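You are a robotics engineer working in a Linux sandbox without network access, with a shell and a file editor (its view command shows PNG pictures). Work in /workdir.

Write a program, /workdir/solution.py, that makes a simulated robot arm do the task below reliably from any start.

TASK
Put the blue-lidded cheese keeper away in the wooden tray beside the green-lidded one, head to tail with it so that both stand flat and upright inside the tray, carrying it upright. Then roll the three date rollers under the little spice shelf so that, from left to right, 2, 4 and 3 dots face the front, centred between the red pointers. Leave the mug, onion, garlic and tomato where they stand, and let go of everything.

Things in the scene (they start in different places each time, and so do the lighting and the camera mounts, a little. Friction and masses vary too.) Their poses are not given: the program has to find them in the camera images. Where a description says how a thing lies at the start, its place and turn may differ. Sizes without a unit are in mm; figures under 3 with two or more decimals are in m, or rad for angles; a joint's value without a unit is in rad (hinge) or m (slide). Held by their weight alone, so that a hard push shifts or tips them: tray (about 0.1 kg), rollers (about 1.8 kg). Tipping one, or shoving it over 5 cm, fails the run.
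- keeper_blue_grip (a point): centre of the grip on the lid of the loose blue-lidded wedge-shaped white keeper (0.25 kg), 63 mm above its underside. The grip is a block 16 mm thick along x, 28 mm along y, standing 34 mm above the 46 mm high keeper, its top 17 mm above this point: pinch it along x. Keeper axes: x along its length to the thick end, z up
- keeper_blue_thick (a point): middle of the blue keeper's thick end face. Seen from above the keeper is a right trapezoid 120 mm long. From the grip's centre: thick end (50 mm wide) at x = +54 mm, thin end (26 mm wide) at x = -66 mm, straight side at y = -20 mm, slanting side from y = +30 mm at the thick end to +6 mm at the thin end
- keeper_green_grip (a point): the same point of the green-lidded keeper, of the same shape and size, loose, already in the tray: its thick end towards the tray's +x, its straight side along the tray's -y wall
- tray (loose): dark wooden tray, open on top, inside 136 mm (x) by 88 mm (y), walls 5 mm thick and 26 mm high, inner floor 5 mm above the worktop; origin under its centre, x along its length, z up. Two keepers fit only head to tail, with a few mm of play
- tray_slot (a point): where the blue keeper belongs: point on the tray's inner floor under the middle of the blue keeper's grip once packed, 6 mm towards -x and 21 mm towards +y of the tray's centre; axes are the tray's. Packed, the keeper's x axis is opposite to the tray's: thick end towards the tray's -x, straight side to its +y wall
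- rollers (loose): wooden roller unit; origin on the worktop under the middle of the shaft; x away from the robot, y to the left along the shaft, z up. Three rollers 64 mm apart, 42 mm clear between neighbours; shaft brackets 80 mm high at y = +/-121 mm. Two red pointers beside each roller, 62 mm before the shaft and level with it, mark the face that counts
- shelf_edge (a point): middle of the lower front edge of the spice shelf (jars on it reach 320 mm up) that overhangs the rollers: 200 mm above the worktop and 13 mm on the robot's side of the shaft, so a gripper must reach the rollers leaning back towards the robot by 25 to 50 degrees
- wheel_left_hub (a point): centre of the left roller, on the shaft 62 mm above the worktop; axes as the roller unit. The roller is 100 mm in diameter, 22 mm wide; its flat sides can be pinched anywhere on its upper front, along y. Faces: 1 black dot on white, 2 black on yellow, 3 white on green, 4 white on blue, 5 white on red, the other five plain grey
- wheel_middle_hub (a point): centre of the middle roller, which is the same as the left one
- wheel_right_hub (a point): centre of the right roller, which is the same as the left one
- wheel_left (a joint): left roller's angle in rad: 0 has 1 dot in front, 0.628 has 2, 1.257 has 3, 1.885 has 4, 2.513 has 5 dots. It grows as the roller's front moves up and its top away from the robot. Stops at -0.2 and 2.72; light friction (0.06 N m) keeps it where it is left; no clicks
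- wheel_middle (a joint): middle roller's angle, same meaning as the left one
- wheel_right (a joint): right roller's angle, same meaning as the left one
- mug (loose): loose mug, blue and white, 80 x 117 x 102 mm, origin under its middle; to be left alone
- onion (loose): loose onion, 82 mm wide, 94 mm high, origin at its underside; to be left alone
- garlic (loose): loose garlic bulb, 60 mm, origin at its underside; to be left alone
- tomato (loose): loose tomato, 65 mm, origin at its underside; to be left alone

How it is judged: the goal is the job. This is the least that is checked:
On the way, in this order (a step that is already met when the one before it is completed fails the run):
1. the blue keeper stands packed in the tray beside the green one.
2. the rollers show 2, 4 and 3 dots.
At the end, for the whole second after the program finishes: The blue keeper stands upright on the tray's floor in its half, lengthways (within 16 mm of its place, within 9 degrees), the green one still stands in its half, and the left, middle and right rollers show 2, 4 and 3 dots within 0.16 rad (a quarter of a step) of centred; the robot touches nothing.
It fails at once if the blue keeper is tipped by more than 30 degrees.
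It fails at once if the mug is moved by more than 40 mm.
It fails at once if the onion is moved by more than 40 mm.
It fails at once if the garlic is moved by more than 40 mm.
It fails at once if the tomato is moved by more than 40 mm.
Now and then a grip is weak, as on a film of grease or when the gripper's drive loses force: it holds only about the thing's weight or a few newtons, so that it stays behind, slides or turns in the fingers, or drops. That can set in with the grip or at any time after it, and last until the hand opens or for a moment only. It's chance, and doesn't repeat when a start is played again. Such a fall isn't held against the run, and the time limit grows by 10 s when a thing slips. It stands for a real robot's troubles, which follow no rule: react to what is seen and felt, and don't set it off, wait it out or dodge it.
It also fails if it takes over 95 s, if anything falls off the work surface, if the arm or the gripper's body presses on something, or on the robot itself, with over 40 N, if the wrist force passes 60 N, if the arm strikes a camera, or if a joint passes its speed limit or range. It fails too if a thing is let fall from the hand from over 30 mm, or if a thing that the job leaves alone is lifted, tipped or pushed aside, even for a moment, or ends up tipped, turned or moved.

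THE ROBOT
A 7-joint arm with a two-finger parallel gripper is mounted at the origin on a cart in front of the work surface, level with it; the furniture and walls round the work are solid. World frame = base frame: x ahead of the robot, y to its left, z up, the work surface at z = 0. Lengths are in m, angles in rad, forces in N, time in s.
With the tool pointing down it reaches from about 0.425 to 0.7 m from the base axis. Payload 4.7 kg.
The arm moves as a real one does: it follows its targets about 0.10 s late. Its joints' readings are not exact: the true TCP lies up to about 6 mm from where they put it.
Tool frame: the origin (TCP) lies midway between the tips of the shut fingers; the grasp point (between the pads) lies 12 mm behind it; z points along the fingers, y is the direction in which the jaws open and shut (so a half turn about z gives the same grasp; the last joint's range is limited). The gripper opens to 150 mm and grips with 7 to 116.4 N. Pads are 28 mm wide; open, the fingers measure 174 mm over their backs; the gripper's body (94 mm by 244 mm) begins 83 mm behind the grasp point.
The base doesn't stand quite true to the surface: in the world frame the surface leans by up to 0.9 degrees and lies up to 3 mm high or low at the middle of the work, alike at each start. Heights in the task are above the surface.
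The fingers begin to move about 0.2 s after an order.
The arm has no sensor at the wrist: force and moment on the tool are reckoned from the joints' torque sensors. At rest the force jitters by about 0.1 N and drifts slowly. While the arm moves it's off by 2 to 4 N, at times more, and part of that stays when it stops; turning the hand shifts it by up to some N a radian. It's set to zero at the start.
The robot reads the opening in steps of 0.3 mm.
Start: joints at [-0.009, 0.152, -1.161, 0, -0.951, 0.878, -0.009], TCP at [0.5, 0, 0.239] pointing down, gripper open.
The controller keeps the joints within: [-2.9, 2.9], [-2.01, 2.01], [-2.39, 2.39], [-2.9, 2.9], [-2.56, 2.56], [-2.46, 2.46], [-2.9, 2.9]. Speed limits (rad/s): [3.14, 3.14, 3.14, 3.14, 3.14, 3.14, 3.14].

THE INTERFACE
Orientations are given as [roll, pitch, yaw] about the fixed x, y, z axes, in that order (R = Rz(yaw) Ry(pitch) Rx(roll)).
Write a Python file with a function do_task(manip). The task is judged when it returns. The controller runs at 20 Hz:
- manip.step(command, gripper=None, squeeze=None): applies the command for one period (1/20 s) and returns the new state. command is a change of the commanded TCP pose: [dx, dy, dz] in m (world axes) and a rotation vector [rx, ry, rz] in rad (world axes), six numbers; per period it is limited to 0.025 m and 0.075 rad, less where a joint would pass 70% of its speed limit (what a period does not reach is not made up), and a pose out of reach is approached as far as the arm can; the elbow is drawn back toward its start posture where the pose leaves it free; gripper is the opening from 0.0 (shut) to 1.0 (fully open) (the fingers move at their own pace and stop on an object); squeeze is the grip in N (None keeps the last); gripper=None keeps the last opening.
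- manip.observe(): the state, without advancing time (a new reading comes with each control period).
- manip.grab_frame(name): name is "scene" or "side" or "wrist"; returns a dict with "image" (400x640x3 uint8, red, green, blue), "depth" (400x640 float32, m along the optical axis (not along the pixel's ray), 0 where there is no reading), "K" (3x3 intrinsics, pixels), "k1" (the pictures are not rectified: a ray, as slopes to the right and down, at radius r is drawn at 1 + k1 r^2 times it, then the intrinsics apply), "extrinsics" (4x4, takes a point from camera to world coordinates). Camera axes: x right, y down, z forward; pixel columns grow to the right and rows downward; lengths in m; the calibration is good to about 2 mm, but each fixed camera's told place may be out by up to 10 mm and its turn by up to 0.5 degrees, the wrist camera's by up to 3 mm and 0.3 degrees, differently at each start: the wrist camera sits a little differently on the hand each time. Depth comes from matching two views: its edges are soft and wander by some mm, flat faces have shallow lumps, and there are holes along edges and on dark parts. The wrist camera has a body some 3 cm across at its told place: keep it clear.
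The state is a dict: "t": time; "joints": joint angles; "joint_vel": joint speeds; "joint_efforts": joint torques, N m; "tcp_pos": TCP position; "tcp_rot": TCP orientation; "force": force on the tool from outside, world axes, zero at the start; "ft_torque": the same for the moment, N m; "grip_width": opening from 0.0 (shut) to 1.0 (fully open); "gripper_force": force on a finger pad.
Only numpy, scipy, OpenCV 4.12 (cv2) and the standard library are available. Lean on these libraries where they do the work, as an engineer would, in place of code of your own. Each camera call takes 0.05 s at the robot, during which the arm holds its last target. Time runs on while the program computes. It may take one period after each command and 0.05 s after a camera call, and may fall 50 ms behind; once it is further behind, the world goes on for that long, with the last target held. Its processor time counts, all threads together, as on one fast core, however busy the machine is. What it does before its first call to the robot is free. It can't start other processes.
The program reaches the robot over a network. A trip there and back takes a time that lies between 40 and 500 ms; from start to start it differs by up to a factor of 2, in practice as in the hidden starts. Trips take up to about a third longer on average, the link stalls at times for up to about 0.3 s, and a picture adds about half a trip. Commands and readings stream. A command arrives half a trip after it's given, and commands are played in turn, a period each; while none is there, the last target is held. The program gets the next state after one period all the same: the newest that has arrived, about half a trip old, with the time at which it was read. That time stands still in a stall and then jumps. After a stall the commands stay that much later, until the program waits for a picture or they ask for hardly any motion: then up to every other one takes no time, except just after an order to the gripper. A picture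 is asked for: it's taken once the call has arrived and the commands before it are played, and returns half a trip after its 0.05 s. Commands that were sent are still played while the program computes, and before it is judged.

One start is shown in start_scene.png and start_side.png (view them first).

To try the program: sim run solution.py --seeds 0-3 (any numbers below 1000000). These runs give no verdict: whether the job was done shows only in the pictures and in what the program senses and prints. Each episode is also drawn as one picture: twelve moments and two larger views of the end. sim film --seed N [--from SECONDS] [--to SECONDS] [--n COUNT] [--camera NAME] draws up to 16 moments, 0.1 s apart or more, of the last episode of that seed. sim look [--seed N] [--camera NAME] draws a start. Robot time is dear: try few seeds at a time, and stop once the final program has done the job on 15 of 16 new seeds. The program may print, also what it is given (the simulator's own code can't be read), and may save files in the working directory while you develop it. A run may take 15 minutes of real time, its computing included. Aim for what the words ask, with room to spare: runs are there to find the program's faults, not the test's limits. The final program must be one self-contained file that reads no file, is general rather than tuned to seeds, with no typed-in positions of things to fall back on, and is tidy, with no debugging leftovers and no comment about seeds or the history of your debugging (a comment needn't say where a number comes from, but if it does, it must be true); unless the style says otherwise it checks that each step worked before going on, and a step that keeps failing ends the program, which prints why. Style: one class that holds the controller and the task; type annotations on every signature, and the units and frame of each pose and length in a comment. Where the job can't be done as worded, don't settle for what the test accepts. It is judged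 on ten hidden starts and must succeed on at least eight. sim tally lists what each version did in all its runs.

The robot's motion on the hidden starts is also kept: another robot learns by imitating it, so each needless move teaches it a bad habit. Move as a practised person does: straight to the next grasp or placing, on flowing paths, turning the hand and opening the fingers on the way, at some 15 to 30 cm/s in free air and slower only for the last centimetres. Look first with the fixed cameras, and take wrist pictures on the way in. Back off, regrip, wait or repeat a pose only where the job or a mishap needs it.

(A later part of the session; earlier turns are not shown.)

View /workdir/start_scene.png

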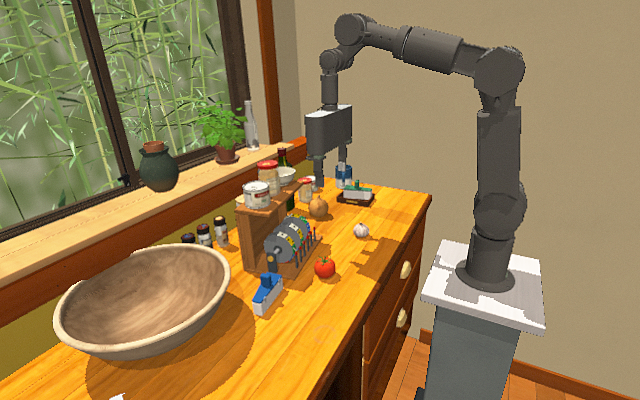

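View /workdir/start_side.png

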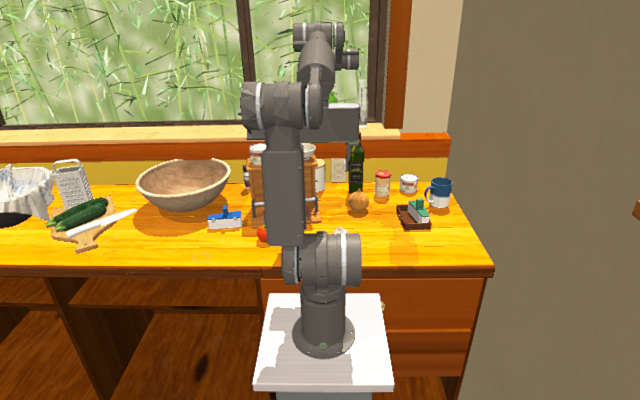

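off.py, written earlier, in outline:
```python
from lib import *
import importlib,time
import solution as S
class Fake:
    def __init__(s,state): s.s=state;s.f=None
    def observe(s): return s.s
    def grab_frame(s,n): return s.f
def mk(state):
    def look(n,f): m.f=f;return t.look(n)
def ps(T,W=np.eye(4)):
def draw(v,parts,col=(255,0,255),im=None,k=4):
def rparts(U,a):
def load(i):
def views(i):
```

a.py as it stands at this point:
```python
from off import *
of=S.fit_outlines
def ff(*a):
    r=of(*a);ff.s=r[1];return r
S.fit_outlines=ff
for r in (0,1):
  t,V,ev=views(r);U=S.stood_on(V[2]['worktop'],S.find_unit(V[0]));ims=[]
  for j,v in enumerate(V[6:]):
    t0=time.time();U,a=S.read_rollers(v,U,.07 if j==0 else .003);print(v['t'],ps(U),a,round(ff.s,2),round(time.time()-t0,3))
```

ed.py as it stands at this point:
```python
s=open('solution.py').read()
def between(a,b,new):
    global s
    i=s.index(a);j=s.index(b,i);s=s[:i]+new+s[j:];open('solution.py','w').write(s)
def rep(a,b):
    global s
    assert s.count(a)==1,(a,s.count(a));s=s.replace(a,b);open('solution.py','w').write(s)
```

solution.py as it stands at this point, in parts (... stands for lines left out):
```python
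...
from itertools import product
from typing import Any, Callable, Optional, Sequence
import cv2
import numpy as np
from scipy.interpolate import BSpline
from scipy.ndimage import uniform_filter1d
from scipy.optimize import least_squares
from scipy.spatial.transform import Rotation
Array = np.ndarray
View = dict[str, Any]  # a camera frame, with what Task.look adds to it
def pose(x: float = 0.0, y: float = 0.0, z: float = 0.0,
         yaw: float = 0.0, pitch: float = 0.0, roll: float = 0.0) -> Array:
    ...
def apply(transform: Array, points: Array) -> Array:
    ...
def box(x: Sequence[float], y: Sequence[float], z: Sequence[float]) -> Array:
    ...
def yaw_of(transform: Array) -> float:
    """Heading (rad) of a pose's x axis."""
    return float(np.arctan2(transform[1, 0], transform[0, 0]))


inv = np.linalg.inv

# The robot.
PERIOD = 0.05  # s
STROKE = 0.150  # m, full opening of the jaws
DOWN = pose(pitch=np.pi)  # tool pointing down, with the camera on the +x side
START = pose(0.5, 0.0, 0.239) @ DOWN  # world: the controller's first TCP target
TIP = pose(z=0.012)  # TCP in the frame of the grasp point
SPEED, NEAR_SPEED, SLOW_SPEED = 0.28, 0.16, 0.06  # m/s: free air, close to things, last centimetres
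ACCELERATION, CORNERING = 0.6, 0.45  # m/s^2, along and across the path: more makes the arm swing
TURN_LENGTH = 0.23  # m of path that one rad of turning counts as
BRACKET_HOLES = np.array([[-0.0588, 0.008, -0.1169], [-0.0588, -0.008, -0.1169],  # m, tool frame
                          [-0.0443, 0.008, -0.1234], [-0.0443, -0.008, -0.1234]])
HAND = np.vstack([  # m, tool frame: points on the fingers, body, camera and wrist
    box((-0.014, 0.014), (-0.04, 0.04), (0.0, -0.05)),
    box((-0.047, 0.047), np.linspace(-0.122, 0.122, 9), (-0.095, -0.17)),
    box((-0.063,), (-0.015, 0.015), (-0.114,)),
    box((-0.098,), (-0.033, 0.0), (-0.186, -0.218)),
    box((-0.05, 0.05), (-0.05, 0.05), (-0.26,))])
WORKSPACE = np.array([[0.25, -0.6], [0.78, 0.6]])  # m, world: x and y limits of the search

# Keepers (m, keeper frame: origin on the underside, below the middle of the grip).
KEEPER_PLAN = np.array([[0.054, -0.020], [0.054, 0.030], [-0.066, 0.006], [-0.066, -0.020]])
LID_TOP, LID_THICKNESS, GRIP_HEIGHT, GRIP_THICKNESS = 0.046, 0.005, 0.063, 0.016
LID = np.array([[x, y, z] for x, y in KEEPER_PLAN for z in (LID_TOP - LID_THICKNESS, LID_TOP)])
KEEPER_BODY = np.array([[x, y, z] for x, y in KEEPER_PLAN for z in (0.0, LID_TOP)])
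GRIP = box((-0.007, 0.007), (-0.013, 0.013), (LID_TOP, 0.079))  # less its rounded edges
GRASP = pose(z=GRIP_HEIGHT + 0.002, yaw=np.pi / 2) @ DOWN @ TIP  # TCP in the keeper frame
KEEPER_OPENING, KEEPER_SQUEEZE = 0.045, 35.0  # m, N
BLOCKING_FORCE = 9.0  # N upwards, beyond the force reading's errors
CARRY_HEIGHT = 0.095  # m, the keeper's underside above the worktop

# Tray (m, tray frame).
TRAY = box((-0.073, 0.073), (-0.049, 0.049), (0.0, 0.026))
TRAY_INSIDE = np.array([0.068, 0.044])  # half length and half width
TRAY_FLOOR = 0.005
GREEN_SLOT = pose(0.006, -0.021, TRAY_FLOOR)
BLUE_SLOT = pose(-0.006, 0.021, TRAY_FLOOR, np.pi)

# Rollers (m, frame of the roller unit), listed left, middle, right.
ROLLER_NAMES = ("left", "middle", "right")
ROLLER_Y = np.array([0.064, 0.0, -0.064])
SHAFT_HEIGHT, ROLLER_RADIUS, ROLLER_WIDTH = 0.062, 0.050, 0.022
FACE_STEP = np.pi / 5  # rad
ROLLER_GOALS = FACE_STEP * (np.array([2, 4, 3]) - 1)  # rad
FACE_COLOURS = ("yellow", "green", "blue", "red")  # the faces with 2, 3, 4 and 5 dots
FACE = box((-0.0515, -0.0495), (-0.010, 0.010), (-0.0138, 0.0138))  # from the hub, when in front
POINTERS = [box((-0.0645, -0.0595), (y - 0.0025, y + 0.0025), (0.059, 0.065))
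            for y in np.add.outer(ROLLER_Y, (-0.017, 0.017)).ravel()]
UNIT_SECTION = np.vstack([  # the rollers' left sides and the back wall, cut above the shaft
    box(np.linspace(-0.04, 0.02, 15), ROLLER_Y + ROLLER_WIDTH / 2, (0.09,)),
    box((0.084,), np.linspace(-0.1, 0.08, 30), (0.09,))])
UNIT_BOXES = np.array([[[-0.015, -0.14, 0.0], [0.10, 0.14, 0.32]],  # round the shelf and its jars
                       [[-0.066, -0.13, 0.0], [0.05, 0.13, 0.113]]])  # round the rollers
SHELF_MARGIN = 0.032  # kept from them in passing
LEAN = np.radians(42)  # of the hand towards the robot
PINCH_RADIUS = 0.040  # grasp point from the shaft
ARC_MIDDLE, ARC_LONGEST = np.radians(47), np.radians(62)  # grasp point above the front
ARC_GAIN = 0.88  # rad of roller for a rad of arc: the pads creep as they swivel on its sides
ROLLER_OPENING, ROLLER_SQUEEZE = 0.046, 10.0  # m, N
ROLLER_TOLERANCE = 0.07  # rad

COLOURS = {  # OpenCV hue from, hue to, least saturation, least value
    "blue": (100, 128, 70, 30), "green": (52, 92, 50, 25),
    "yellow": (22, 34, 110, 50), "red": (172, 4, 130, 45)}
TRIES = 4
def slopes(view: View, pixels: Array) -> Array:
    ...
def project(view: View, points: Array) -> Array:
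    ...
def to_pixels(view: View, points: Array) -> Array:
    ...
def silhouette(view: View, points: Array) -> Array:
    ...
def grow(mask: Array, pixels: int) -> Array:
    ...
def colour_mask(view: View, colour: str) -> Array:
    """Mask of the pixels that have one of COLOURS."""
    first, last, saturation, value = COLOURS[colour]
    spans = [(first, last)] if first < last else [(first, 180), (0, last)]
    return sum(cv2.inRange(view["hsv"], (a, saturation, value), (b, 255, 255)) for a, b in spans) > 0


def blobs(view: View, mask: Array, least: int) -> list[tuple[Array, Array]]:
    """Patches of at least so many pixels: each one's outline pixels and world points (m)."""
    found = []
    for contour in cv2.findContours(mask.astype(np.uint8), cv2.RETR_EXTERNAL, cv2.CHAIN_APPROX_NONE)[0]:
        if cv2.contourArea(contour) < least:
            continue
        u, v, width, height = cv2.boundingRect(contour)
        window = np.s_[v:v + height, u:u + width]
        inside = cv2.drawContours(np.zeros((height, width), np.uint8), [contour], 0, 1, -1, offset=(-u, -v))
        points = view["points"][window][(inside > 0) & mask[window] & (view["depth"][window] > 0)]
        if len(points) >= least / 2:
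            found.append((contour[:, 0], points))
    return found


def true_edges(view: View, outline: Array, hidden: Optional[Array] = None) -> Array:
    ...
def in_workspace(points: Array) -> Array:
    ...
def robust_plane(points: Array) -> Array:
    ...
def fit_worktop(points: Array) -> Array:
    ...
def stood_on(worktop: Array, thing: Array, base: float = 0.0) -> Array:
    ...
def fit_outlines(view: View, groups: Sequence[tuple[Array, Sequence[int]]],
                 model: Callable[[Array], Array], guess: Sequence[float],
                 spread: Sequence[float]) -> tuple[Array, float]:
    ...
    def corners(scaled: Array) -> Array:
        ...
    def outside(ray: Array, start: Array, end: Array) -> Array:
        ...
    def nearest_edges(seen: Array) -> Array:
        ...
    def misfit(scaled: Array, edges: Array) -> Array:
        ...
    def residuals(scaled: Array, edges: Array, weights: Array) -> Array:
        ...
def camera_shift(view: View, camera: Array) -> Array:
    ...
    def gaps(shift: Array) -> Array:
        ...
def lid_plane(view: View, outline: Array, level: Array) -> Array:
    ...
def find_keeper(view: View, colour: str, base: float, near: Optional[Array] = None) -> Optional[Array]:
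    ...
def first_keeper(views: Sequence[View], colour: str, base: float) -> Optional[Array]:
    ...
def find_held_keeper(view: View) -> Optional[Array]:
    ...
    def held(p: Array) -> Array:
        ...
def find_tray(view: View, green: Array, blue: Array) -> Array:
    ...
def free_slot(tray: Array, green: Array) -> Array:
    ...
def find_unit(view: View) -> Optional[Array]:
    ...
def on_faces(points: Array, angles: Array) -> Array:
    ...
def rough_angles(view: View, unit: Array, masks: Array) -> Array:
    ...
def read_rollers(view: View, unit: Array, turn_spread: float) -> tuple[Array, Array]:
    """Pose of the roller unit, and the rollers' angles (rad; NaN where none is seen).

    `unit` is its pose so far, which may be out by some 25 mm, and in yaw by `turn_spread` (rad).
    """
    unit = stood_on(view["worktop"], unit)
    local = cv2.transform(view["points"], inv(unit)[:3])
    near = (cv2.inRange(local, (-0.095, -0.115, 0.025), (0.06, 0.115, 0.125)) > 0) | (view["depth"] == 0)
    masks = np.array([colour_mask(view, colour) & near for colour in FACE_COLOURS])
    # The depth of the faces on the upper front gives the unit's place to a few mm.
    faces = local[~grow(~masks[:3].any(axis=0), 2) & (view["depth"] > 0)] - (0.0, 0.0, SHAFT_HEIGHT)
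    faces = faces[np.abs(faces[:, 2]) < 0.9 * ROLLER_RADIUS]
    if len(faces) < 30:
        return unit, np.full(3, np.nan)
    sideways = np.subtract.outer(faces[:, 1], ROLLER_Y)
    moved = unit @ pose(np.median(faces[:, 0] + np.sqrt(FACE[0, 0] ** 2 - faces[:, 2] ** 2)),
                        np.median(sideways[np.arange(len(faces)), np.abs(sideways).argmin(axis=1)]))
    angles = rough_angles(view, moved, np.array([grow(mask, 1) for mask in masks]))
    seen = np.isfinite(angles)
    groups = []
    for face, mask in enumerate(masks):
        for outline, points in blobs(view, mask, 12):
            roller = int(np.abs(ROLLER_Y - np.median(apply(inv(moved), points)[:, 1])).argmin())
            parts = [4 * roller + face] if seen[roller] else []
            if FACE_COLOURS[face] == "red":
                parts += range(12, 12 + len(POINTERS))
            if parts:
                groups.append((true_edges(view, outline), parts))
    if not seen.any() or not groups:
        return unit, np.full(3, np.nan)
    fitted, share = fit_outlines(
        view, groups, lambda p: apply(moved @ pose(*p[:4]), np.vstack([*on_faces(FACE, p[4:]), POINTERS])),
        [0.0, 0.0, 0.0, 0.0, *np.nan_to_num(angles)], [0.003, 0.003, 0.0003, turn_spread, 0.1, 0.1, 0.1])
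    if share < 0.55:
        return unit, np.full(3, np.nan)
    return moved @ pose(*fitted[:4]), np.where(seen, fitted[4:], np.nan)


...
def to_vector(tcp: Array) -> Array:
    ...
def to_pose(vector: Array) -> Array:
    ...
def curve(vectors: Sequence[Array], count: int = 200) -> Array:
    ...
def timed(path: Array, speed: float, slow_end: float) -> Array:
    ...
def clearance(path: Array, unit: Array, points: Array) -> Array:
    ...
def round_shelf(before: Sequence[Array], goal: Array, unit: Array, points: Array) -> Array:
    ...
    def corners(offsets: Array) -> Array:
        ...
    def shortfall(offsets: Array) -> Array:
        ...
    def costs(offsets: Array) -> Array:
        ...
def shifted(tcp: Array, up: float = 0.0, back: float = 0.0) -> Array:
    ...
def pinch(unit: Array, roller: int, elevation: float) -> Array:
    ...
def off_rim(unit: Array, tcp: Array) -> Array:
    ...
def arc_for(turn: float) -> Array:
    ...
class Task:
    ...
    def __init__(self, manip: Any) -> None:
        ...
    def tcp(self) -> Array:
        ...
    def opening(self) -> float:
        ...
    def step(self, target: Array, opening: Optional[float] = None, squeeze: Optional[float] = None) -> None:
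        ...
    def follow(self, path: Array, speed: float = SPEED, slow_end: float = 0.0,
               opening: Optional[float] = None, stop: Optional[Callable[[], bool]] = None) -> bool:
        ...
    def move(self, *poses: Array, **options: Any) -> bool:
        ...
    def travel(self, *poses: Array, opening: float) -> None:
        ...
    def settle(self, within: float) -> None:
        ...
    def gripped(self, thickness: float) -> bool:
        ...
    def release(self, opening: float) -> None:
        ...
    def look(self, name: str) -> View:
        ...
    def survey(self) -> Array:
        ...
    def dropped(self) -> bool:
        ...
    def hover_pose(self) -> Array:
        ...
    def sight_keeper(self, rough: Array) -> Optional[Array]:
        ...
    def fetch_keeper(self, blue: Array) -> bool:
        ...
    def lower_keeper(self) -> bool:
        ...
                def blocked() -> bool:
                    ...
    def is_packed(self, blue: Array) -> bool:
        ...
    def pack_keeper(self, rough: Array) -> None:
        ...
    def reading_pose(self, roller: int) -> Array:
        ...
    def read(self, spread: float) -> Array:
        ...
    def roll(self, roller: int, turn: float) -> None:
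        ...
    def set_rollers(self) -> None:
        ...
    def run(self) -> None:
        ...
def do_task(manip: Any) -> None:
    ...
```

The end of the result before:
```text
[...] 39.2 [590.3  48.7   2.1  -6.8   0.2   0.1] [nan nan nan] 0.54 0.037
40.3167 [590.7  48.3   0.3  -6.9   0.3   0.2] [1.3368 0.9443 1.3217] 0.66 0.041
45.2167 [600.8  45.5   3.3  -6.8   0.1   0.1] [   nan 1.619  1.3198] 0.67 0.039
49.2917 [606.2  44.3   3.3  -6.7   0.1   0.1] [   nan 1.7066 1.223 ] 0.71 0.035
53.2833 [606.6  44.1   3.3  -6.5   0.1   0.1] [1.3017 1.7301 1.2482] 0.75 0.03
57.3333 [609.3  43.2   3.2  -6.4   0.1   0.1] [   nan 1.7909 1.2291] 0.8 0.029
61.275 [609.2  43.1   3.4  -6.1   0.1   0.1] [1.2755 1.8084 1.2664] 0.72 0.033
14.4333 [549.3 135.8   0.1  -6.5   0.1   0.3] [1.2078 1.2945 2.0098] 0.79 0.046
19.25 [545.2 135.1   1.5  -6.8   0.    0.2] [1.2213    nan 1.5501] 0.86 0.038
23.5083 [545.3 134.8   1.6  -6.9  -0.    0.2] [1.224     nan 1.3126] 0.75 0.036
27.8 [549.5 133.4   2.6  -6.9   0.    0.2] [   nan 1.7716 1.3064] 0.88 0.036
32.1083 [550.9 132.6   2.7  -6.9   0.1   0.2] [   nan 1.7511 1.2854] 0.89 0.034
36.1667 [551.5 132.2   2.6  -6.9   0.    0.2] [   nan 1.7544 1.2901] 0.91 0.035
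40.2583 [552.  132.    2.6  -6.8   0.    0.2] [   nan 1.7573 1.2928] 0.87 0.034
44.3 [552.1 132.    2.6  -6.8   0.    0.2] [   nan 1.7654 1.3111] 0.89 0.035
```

```bash
cd /workdir; cat > a.py <<'E'
from off import *
of=S.fit_outlines
def ff(*a):
    r=of(*a);ff.s=r;ff.a=a;return r
S.fit_outlines=ff
t,V,ev=views(0);U=S.stood_on(V[2]['worktop'],S.find_unit(V[0]));ims=[]
for j,v in enumerate(V[6:8]):
    U,a=S.read_rollers(v,U,.07 if j==0 else .003)
    P=ff.a[2](ff.s[0]);im=draw(v,P[12:],k=5)
    for r,_ in ff.a[1]:
        uv=r*(1+v['k1']*(r*r).sum(1,keepdims=True))*v['K'][0,0]+v['K'][:2,2]
        for q in uv: cv2.circle(im,tuple(np.round((q+.5)*5-.5).astype(int)),1,(255,255,0),-1)
    ims.append(im[450:1150,600:2300])
    print(v['hsv'][[105,158,160,165],[305,388,150,175]])
cv2.imwrite('pics/a.png',np.vstack(ims))
E
python3 a.py
```

View /workdir/pics/a.png

```text
[[ 20  40 152]
 [ 15 169 239]
 [ 24 176 247]
 [  5  18  84]]
[[ 11 139 112]
 [ 20  42 175]
 [ 18 159 246]
 [ 13 170 150]]
```

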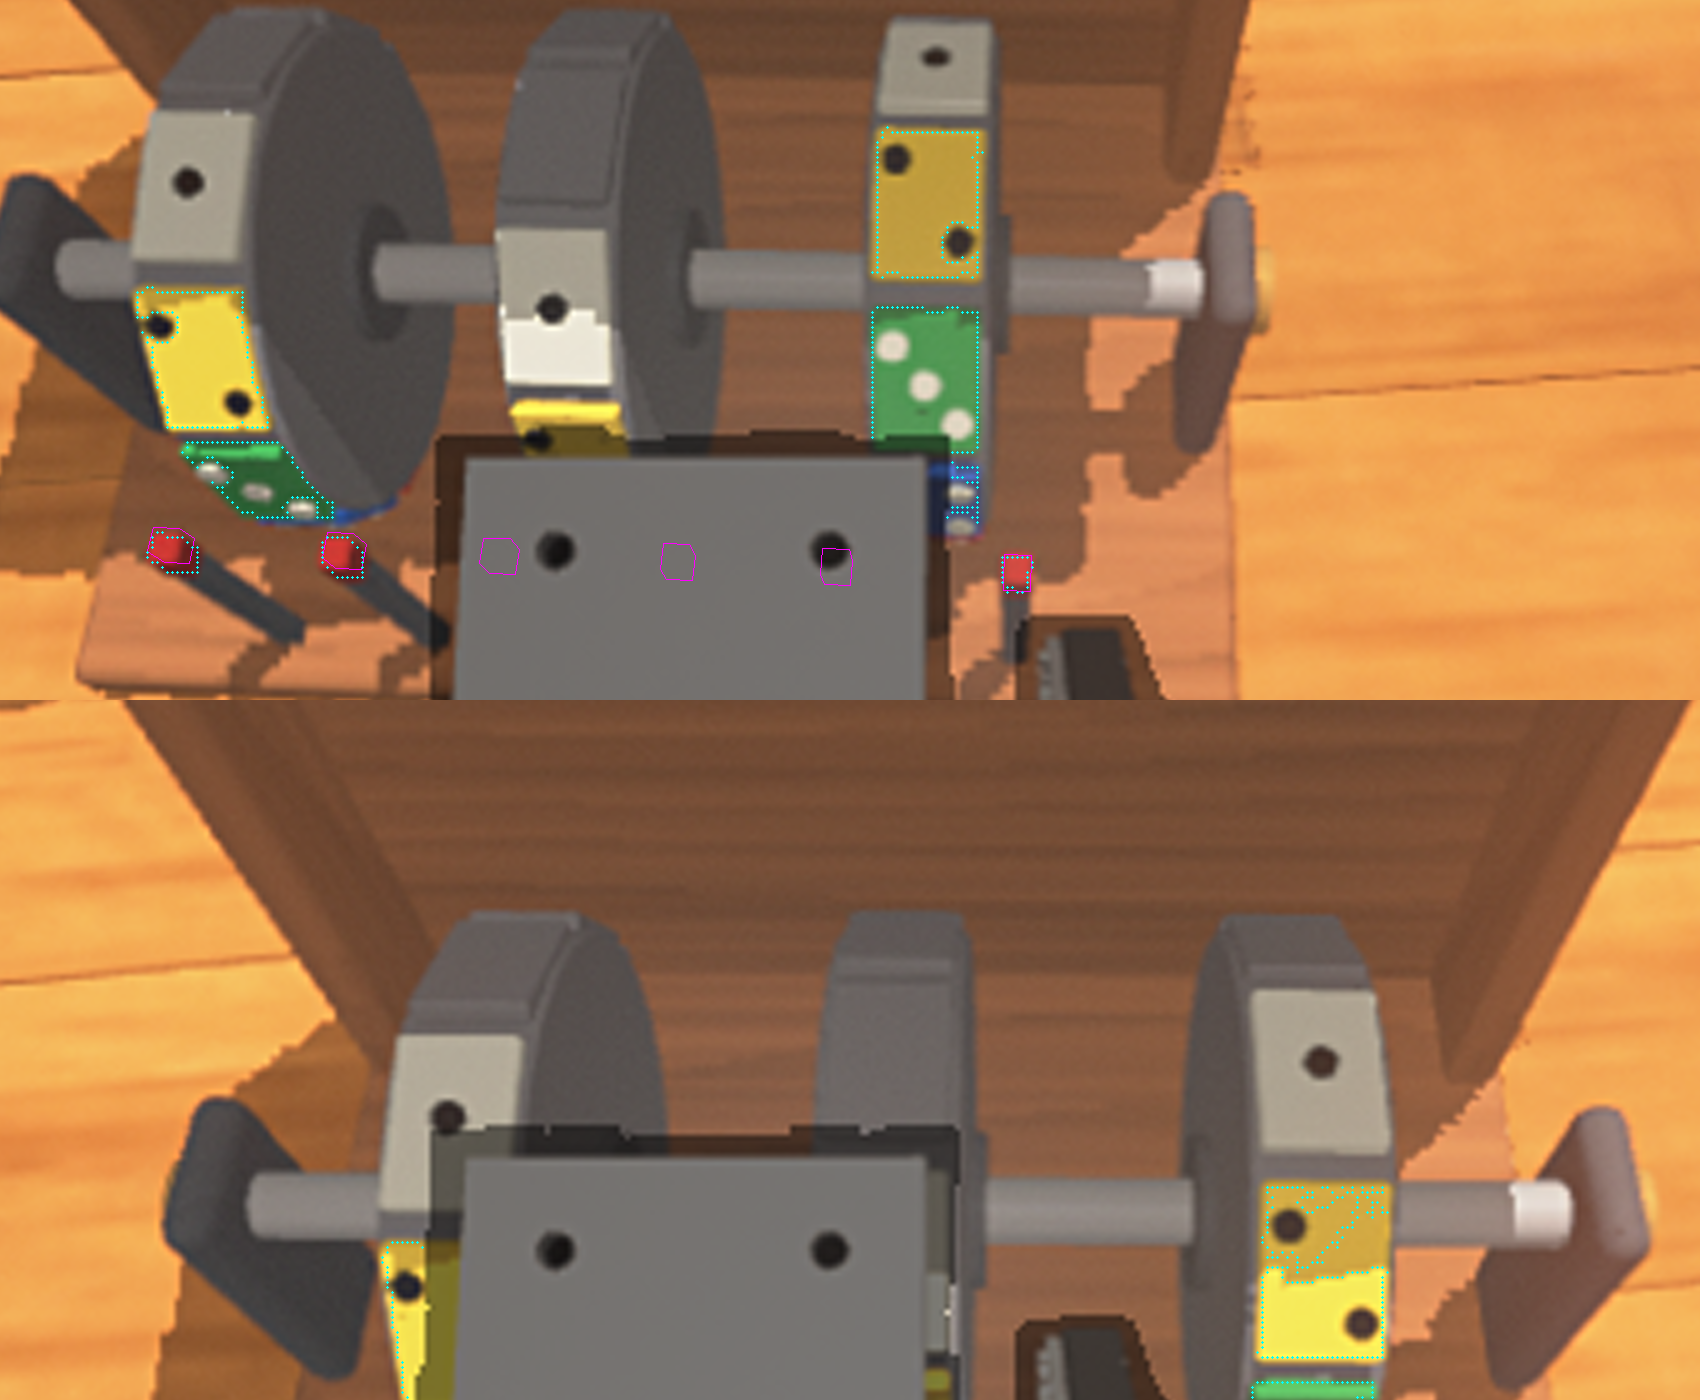

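```bash
cd /workdir; python3 - <<'E'
from ed import *
rep('"yellow": (22, 34, 110, 50)','"yellow": (18, 34, 105, 50)')
rep("box((-0.0645, -0.0595), (y - 0.0025, y + 0.0025), (0.059, 0.065))","box((-0.065, -0.059), (y - 0.0025, y + 0.0025), (0.058, 0.066))")
rep('''    masks = np.array([colour_mask(view, colour) & near for colour in FACE_COLOURS])
''','''    masks = np.array([without_dots(colour_mask(view, colour) & near) for colour in FACE_COLOURS])
''')
rep('def blobs(','''def without_dots(mask: Array) -> Array:
    """A mask with each of its patches filled out to a convex shape."""
    contours = cv2.findContours(mask.astype(np.uint8), cv2.RETR_EXTERNAL, cv2.CHAIN_APPROX_SIMPLE)[0]
    filled = np.zeros(mask.shape, np.uint8)
    for contour in contours:
        cv2.fillConvexPoly(filled, cv2.convexHull(contour), 1)
    return filled > 0


def blobs(''')
E
cat > a.py <<'E'
from off import *
of=S.fit_outlines
def ff(*a):
    r=of(*a);ff.s=r[1];return r
S.fit_outlines=ff
for r in (0,1):
  t,V,ev=views(r);U=S.stood_on(V[2]['worktop'],S.find_unit(V[0]));ims=[]
  for j,v in enumerate(V[6:]):
    t0=time.time();U,a=S.read_rollers(v,U,.07 if j==0 else .003);print(v['t'],ps(U),a,round(ff.s,2),round(time.time()-t0,3))
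E
OMP_NUM_THREADS=1 python3 a.py
cat > ex2.py <<'E'
def _exp(self):
    global PINCH_RADIUS
    self.survey()
    self.travel(self.reading_pose(1),opening=ROLLER_OPENING);self.settle(.002);a=self.read(.07);print(a)
    for R,sq,sp,arc,ro in TRIALS:
        PINCH_RADIUS=R
        el=ARC_MIDDLE+arc*np.linspace(-.5,.5,40)
        st=[pinch(self.unit,ro,e) for e in el]
        self.move(off_rim(self.unit,st[0]),st[0],speed=NEAR_SPEED,slow_end=.008)
        self.step(self.target,0.,sq);ok=self.gripped(ROLLER_WIDTH)
        def pol():
            g=(inv(self.unit)@self.tcp()@inv(TIP))[:3,3];return np.array([np.arctan2(g[2]-.062,-g[0]),np.hypot(g[2]-.062,g[0])*1000])
        p0=pol();f0=self.state['force'];F=[];RR=[]
        def mon(): F.append(self.state['force']-f0);RR.append(pol()[1]);return False
        self.follow(np.array([to_vector(t) for t in st]),speed=sp,stop=mon)
        for _ in range(4): self.step(self.target);mon()
        self.release(ROLLER_OPENING);p1=pol()
        self.move(off_rim(self.unit,self.target),self.reading_pose(ro));U=self.unit;b=self.read(.01)
        print('t %.1f R %.3f sq %d sp %.2f arc %.2f meas %.2f wheel %.3f gain %.2f/%.2f'%(self.state['t'],R,sq,sp,arc,p1[0]-p0[0],b[ro]-a[ro],(b[ro]-a[ro])/arc,(b[ro]-a[ro])/(p1[0]-p0[0])),'r %.1f..%.1f'%(min(RR),max(RR)),'Fmax %.1f'%np.linalg.norm(F,axis=1).max(),F[-1].round(1),'shift',((inv(U)@self.unit)[:2,3]*1000).round(1),b.round(2));a=b
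Task.run=_exp
E
(cat solution.py ex2.py; echo "TRIALS=[(R,7,sp,a,1) for R,sp in[(.040,.04),(.047,.04),(.052,.04),(.056,.04),(.052,.025),(.052,.06)] for a in (.8,-.8)]"; cat tail.py; echo _STOP=0) > dev.py; sim run dev.py --seeds 1
```

```text
13.5667 [596.2  50.3   0.1  -5.6   0.3   0.3] [1.3448 0.956  1.9301] 0.9 0.043
18.1917 [592.8  48.5   1.4  -6.    0.2   0.1] [1.3551    nan 1.5247] 0.83 0.039
19.2167 [591.8  50.1   0.2  -6.2   0.3   0.2] [1.3425 0.9572 1.5282] 0.85 0.044
23.4583 [592.2  47.7   1.4  -6.4   0.2   0.1] [1.3391    nan 1.445 ] 0.87 0.04
24.5083 [590.6  49.4  -0.   -6.5   0.2   0.2] [1.3513 0.9563 1.4481] 0.88 0.044
28.6083 [592.   47.3   1.6  -6.6   0.2   0.1] [1.3307    nan 1.3847] 0.72 0.04
29.6417 [590.3  49.   -0.1  -6.6   0.3   0.2] [1.3486 0.9675 1.3916] 0.82 0.067
29.775 [590.3  49.1  -0.1  -6.6   0.3   0.2] [1.3514 0.9634 1.3948] 0.87 0.078
33.8167 [591.4  46.9   1.5  -6.8   0.1   0.1] [1.4172    nan 1.3611] 0.84 0.069
34.8583 [590.2  48.6   0.   -6.8   0.3   0.2] [1.3496 0.9542 1.3612] 0.88 0.048
39.2 [591.5  46.5   1.5  -7.    0.2   0.1] [1.3504    nan 1.3322] 0.81 0.041
40.3167 [590.1  48.3   0.   -6.9   0.3   0.2] [1.3518 0.9662 1.3441] 0.85 0.043
45.2167 [600.7  45.6   3.   -7.    0.1   0.1] [   nan 1.6269 1.346 ] 0.84 0.038
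49.2917 [603.1  45.2   3.1  -7.    0.1   0.1] [   nan 1.758  1.3365] 0.79 0.037
53.2833 [605.3  44.3   3.1  -6.8   0.1   0.1] [1.3183 1.7522 1.3217] 0.89 0.031
57.3333 [607.7  43.6   3.3  -6.7   0.1   0.1] [   nan 1.8147 1.3092] 0.91 0.029
61.275 [608.5  43.1   3.1  -6.4   0.1   0.1] [1.2969 1.8231 1.3143] 0.78 0.032
14.4333 [548.9 135.5   0.3  -6.6   0.1   0.3] [1.2173 1.2991 2.0148] 0.86 0.063
19.25 [544.6 135.3   1.8  -6.8   0.    0.2] [1.2281    nan 1.5597] 0.9 0.055
23.5083 [544.8 134.9   1.8  -6.8  -0.    0.2] [1.2321    nan 1.315 ] 0.82 0.052
27.8 [549.6 133.4   2.7  -6.8   0.    0.2] [  nan 1.764 1.301] 0.86 0.048
32.1083 [550.1 132.7   2.7  -6.9   0.1   0.2] [   nan 1.7669 1.3013] 0.93 0.047
36.1667 [550.8 132.5   2.7  -6.8   0.    0.2] [   nan 1.7676 1.301 ] 0.92 0.045
40.2583 [551.4 132.3   2.7  -6.7   0.    0.2] [   nan 1.7684 1.3026] 0.91 0.051
44.3 [551.3 132.2   2.6  -6.7   0.    0.2] [   nan 1.7809 1.3215] 1.0 0.05
seed 1: ran (59.41 s, 1.11 s of it while the program computed)
  peaks (forces smoothed over 0.04 s; joint_speed as a share of its limit): {'wrist_N': 9.44, 'joint_speed': 0.55}
  printed:
    rec 2
    [1.3518 0.9356 1.9101]
    t 6.4 R 0.040 sq 7 sp 0.04 arc 0.80 meas 0.95 wheel 0.625 gain 0.78/0.65 r 39.2..40.4 Fmax 8.8 [-2.8 -1.3 -6.5] shift [4.7 0.4] [1.35 1.56 1.92]
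    t 10.9 R 0.040 sq 7 sp 0.04 arc -0.80 meas -0.78 wheel -0.477 gain 0.60/0.61 r 39.0..41.4 Fmax 8.8 [-0.8  0.2  5.9] shift [-4.7  0.5] [1.35 1.08 1.91]
    t 15.4 R 0.047 sq 7 sp 0.04 arc 0.80 meas 0.88 wheel 0.665 gain 0.83/0.76 r 46.0..46.8 Fmax 6.7 [-3.1  0.8 -5.9] shift [ 3.5 -0. ] [1.34 1.75 1.92]
    t 20.1 R 0.047 sq 7 sp 0.04 arc -0.80 meas -0.82 wheel -0.624 gain 0.78/0.77 r 46.5..48.5 Fmax 8.4 [ 1.5 -1.9  4.5] shift [-4.9  0.5] [1.35 1.12 1.92]
    t 24.7 R 0.052 sq 7 sp 0.04 arc 0.80 meas 0.86 wheel 0.762 gain 0.95/0.88 r 51.0..51.8 Fmax 5.9 [-4.1  0.8 -2.8] shift [ 2.1 -0.1] [1.35 1.89 1.92]
    t 29.4 R 0.052 sq 7 sp 0.04 arc -0.80 meas -0.83 wheel -0.713 gain 0.89/0.86 r 51.5..53.5 Fmax 8.7 [0.3 1.5 5.5] shift [-5.2  0.3] [1.35 1.17 1.92]
    t 34.0 R 0.056 sq 7 sp 0.04 arc 0.80 meas 0.83 wheel 0.897 gain 1.12/1.09 r 55.2..55.9 Fmax 6.9 [-6.2 -2.4  1.9] shift [-0.2  0.3] [1.36 2.07 1.93]
    t 38.7 R 0.056 sq 7 sp 0.04 arc -0.80 meas -0.83 wheel -0.785 gain 0.98/0.95 r 55.5..57.6 Fmax 8.1 [ 0.5 -0.7  4.3] shift [-4.7  0.4] [1.35 1.28 1.92]
    t 44.2 R 0.052 sq 7 sp 0.03 arc 0.80 meas 0.86 wheel 0.781 gain 0.98/0.91 r 51.0..51.8 Fmax 5.0 [-3.1 -0.  -3.7] shift [1.8 0.3] [1.36 2.07 1.93]
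    t 49.4 R 0.052 sq 7 sp 0.03 arc -0.80 meas -0.82 wheel -0.732 gain 0.92/0.89 r 51.5..53.6 Fmax 8.8 [ 1.7 -0.3  5.6] shift [-4.9  0.3] [1.34 1.33 1.92]
    t 53.6 R 0.052 sq 7 sp 0.06 arc 0.80 meas 0.85 wheel 0.769 gain 0.96/0.90 r 50.6..51.8 Fmax 7.8 [-4.3 -0.4 -4.9] shift [ 2.1 -0.2] [1.35 2.1  1.93]
    t 58.0 R 0.052 sq 7 sp 0.06 arc -0.80 meas -0.83 wheel -0.677 gain 0.85/0.82 r 51.5..53.7 Fmax 10.2 [ 1.9 -2.5  4.7] shift [-5.4  0.5] [1.35 1.43 1.91]
seed 1 drawn, picture: /workdir/pics/film_15_1.png
1 run
```

```bash
cd /workdir; python3 -c "
from off import *
trace(2,21,23.6,2);print();trace(2,25.7,28.4,2);print();trace(2,35.3,37.4,2)
"; sim film --seed 1 --from 26.2 --to 28 --n 6 --camera scene
```

```text
21.06 [556.6  52.6  75.9] [-5.3  1.   8.8] [ 0.1  0.1 -0.1] F [-3.6 -0.2  1.7] w 46.1 g 0.0 
21.16 [557.2  52.6  75.2] [-1.5  0.6  4.4] [ 0.1 -0.1 -0.1] F [-2.9  0.   0.8] w 46.1 g 0.0 
21.21 [557.2  52.6  75.2] [-0.5  0.3  2.4] [ 0.1 -0.  -0.1] F [-2.3 -0.3  0.4] w 46.1 g 0.0 0.0
21.26 [557.2  52.6  75.2] [-0.   0.2  1.2] [ 0.  -0.  -0.1] F [-2.9  0.3  0.7] w 46.1 g 0.0 
21.35 [557.2  52.6  75.2] [0.4 0.2 0.5] [ 0. -0. -0.] F [-3.2  0.5  1.3] w 46.1 g 0.0 
21.46 [557.2  52.6  75.2] [0.3 0.2 0.2] [ 0. -0. -0.] F [-3.4  0.7  1.7] w 43.6 g 0.0 
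21.56 [557.2  52.6  75.2] [ 0.2  0.1 -0.1] [ 0. -0. -0.] F [-3.1  0.7  1.8] w 25.6 g 0.0 
21.66 [557.2  52.6  75.2] [ 0.2 -0.3 -0.1] [ 0.1 -0.  -0.1] F [-2.6  0.7  1.2] w 21.9 g 7.0 
21.76 [557.7  52.5  76.3] [-0.3 -0.3 -1.2] [ 0.1 -0.  -0.1] F [-2.9  0.7  1.3] w 21.9 g 7.0 
21.86 [559.3  52.4  79.3] [-1.9 -0.2 -4.2] [ 0.  -0.  -0.1] F [-3.5  1.3  1.5] w 21.9 g 7.0 
21.96 [561.4  52.3  82.8] [-4.  -0.1 -7.7] [-0.1 -0.   0.1] F [-4.1  1.3  2.1] w 21.9 g 7.0 
22.06 [563.7  52.2  86. ] [ -6.2   0.  -10.5] [-0.1  0.2  0.2] F [-3.9  1.7 -2.2] w 21.9 g 7.0 
22.16 [566.3  52.   89. ] [ -7.2  -0.3 -10.7] [-0.1  0.4  0.1] F [-5.6  1.8 -3.3] w 21.9 g 7.0 
22.26 [569.1  51.8  91.9] [-6.8 -0.5 -8.9] [-0.1  0.3  0. ] F [-6.1  0.6 -2.7] w 21.9 g 7.0 
22.36 [572.2  51.7  94.5] [-6.3 -0.5 -7.2] [-0.1  0.2 -0. ] F [-6.6  0.3 -2.3] w 21.9 g 7.0 
22.46 [575.4  51.5  96.9] [-6.  -0.6 -5.9] [-0.1  0.2 -0. ] F [-6.9 -0.6 -2.6] w 21.9 g 7.0 
22.56 [578.8  51.3  99. ] [-5.9 -0.6 -4.9] [-0.1  0.1 -0.1] F [-7.  -0.1 -1.7] w 21.9 g 7.0 
22.65 [582.3  51.1 100.8] [-6.3 -0.6 -4.4] [-0.   0.1 -0.1] F [-7.8  0.6 -1.5] w 21.9 g 7.0 
22.76 [585.6  50.9 102.2] [-6.  -0.6 -3.7] [-0.   0.1 -0.1] F [-6.8  0.6 -1.9] w 21.9 g 7.0 
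22.86 [586.8  50.8 102.7] [-4.2 -0.6 -2.8] [-0.1  0.2 -0.1] F [-6.2  1.5 -1.6] w 21.9 g 7.0 
22.96 [586.9  50.8 102.7] [-2.  -0.8 -1.9] [-0.1  0.2 -0.1] F [-6.1  1.7 -1.4] w 21.9 g 7.0 
23.06 [586.9  50.8 102.7] [-1.  -0.8 -1.4] [-0.1  0.1 -0.1] F [-6.6  1.6 -1.6] w 21.9 g 7.0 
23.16 [586.9  50.8 102.7] [-0.8 -0.9 -1.3] [-0.   0.1 -0.1] F [-6.5  1.3 -1.9] w 21.9 g 7.0 0.3066666666666667
23.25 [586.9  50.8 102.7] [-0.6 -0.9 -1.2] [-0.   0.1 -0.1] F [-6.6  1.4 -2.2] w 21.9 g 7.0 
23.36 [586.9  50.8 102.7] [-0.5 -0.9 -1.1] [-0.   0.1 -0.1] F [-6.5  1.5 -2.5] w 21.9 g 7.0 
23.45 [586.9  50.8 102.7] [2.6 0.4 2.7] [ 0.  -0.4  0.1] F [-2.9  2.8  2.8] w 30.9 g 0.0 
23.56 [586.   50.8 103.6] [3.6 1.3 2. ] [ 0.  -0.4  0.2] F [-4.3  2.4  0.6] w 44.1 g 0.0 

25.79 [586.6  50.7 104.8] [-12.6   0.6   1.2] [ 0.   0.8 -0. ] F [-3.1  1.4  1.7] w 46.1 g 0.0 
25.89 [588.8  50.6 102.7] [-7.1  0.2  0.5] [-0.   0.4 -0. ] F [-4.5  1.8  0.8] w 46.1 g 0.0 
25.98 [589.   50.6 102.5] [-2.9  0.1 -0.9] [-0.   0.2  0. ] F [-2.7  1.2  1.2] w 46.1 g 0.0 
26.03 [589.   50.6 102.5] [-1.8  0.  -1.4] [-0.   0.2 -0. ] F [-3.1  0.6  1. ] w 46.1 g 0.0 0.0
26.09 [589.   50.6 102.5] [-1.1 -0.  -1.4] [-0.   0.1 -0. ] F [-3.5  0.3  0.9] w 46.1 g 0.0 
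26.19 [589.   50.6 102.5] [-0.4  0.1 -0.8] [-0.  0.  0.] F [-4.   0.8  0.6] w 46.1 g 0.0 
26.29 [589.   50.6 102.5] [-0.2  0.1 -0.6] [0. 0. 0.] F [-3.8  0.9  0.5] w 42.4 g 0.0 
26.39 [589.   50.6 102.5] [-0.1  0.  -0.5] [-0.  0.  0.] F [-3.9  0.8  0.5] w 23.9 g 0.0 
26.49 [589.   50.6 102.5] [-0.1 -0.6 -0.5] [ 0.1  0.  -0.1] F [-4.1  0.4  0.2] w 21.9 g 7.0 
26.58 [587.9  50.6 102.1] [ 1.  -0.6 -0.1] [ 0.1  0.  -0.1] F [-3.6  0.1  0.4] w 21.9 g 7.0 
26.69 [584.7  50.8 100.8] [ 4.2 -0.8  1.3] [ 0.1  0.  -0.1] F [-3.7  0.2  0.4] w 21.9 g 7.0 
26.79 [581.2  51.   98.9] [ 7.5 -1.1  3.2] [ 0.1 -0.1 -0.2] F [-0.1  1.1 -5.7] w 21.9 g 7.0 
26.80 [577.8  51.2  96.8] [10.7 -1.3  5.3] [ 0.1 -0.1 -0.2] F [ 0.   0.6 -5.7] w 21.9 g 7.0 
26.99 [574.6  51.4  94.5] [10.5 -1.1  7.4] [ 0.1 -0.4 -0.1] F [-0.4 -0.1 -2. ] w 21.9 g 7.0 
27.09 [571.5  51.5  91.9] [12.5 -1.2  9.9] [ 0.1 -0.5 -0. ] F [1.  0.2 0.3] w 21.9 g 7.0 
27.19 [568.7  51.7  89.1] [12.9 -1.3 11.9] [ 0.2 -0.7 -0.1] F [-0.9 -0.5  4.8] w 21.9 g 7.0 
27.29 [566.1  51.8  86. ] [11.8 -1.2 12.4] [ 0.2 -0.6 -0.1] F [-3.8 -0.5  8. ] w 21.9 g 7.0 
27.38 [563.7  52.   82.8] [11.  -1.2 13. ] [ 0.2 -0.6 -0.1] F [-4.4  0.4  8.4] w 21.9 g 7.0 
27.48 [561.6  52.1  79.4] [ 9.8 -1.1 13. ] [ 0.2 -0.5 -0.1] F [-5.1  0.   8.4] w 21.9 g 7.0 
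27.58 [559.9  52.2  76.3] [ 8.  -1.  12.2] [ 0.1 -0.4 -0.1] F [-5.2  1.   7.9] w 21.9 g 7.0 
27.69 [559.4  52.2  75. ] [ 4.9 -0.8  8.7] [ 0.1 -0.2 -0.1] F [-3.4  0.9  7. ] w 21.9 g 7.0 
27.79 [559.3  52.2  75. ] [ 2.3 -0.6  4.7] [ 0.  -0.1 -0.1] F [-4.3  1.5  7.8] w 21.9 g 7.0 
27.89 [559.3  52.2  75. ] [ 0.6 -0.5  1.6] [ 0.  -0.  -0.1] F [-3.5  1.9  5.7] w 21.9 g 7.0 
27.99 [559.3  52.2  75. ] [ 0.  -0.5  0.5] [ 0.  -0.  -0.1] F [-4.2  1.8  6.2] w 21.9 g 7.0 0.3066666666666667
28.09 [559.3  52.2  75. ] [-0.1 -0.4  0.2] [-0.  -0.  -0.1] F [-5.   1.3  6.9] w 21.9 g 7.0 
28.19 [559.3  52.2  75. ] [-0.1 -0.4  0.1] [-0.  -0.  -0.1] F [-5.2  1.3  7. ] w 21.9 g 7.0 
28.29 [559.3  52.2  75. ] [-1.2 -0.7 -1.3] [-0.1  0.1 -0. ] F [-3.4  1.   1.1] w 29.5 g 0.0 
28.35 [558.5  52.3  75.9] [-0.5 -0.7 -2.5] [-0.1  0.1 -0. ] F [-2.5  1.4  1.6] w 39.9 g 0.0 

35.35 [582.3  51.4 105.9] [-2.4  0.1 -1. ] [-0.   0.2  0. ] F [-4.4  0.8  1.5] w 46.1 g 0.0 0.0
35.46 [582.3  51.4 105.9] [-0.9 -0.  -1.4] [-0.   0.1 -0. ] F [-5.3  0.6  1.6] w 46.1 g 0.0 
35.56 [582.3  51.4 105.9] [-0.3  0.1 -0.8] [-0.  0.  0.] F [-5.3  0.8  1.5] w 46.1 g 0.0 
35.66 [582.3  51.4 105.9] [-0.2  0.1 -0.6] [0. 0. 0.] F [-5.4  0.8  1.3] w 35.7 g 0.0 
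35.76 [582.3  51.4 105.9] [ 0.  -0.5 -0.5] [-0.1 -0.   0. ] F [-6.7  1.1  2.6] w 21.9 g 7.0 
35.86 [582.1  51.5 105.8] [ 0.3 -0.5 -0.4] [ 0.  -0.  -0.1] F [-5.   1.   1.2] w 21.9 g 7.0 
35.96 [579.8  51.6 104.9] [ 2.5 -0.6  0.5] [-0.  -0.  -0.1] F [-5.1  0.8  1.4] w 21.9 g 7.0 
36.05 [576.3  51.8 103.3] [ 6.1 -0.8  2.2] [ 0.  -0.  -0.1] F [-5.5  1.1  1.3] w 21.9 g 7.0 
36.16 [572.8  52.  101.4] [ 8.3 -1.2  4.2] [ 0.  -0.1 -0.1] F [-2.4  0.6 -3.9] w 21.9 g 7.0 
36.26 [569.4  52.1  99.2] [ 9.3 -1.1  6.1] [ 0.1 -0.4 -0.1] F [-1.9  0.7 -1.1] w 21.9 g 7.0 
36.36 [566.2  52.3  96.8] [10.1 -1.   8.1] [ 0.1 -0.6  0. ] F [-0.7  0.8  2.2] w 21.9 g 7.0 
36.46 [563.2  52.5  94.2] [ 9.6 -1.   9. ] [ 0.2 -0.7 -0.2] F [-3.4 -0.2  7.5] w 21.9 g 7.0 
36.56 [560.4  52.6  91.3] [ 8.6 -0.9  9.1] [ 0.2 -0.6 -0.1] F [-4.8 -0.3  8.5] w 21.9 g 7.0 
36.65 [557.8  52.8  88.3] [ 8.3 -0.9  9.5] [ 0.2 -0.6 -0.1] F [-5.1 -0.5  9.1] w 21.9 g 7.0 
36.76 [555.4  52.9  85.1] [ 7.1 -0.8  9. ] [ 0.2 -0.5 -0.1] F [-5.5  0.2  9.2] w 21.9 g 7.0 
36.86 [553.2  53.   81.7] [ 5.9 -0.7  8.4] [ 0.1 -0.4 -0.1] F [-5.4 -0.2  8.1] w 21.9 g 7.0 
36.96 [551.4  53.1  78.4] [ 4.4 -0.6  7.4] [ 0.1 -0.2 -0.1] F [-4.1  0.1  7.6] w 21.9 g 7.0 
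37.06 [550.5  53.2  76.5] [ 2.8 -0.5  5.3] [ 0.1 -0.1 -0.1] F [-4.8 -0.1  7.9] w 21.9 g 7.0 
37.16 [550.4  53.2  76.3] [ 1.  -0.4  2.3] [ 0.  -0.1 -0.1] F [-4.8  0.3  6.1] w 21.9 g 7.0 
37.26 [550.4  53.2  76.3] [ 0.2 -0.3  0.7] [ 0.  -0.  -0.1] F [-4.8  0.2  5.7] w 21.9 g 7.0 
37.36 [550.4  53.2  76.3] [ 0.  -0.3  0.3] [ 0.  -0.  -0.1] F [-5.4  0.1  6.4] w 21.9 g 7.0 0.3066666666666667
picture: /workdir/pics/part_1_1.png
```

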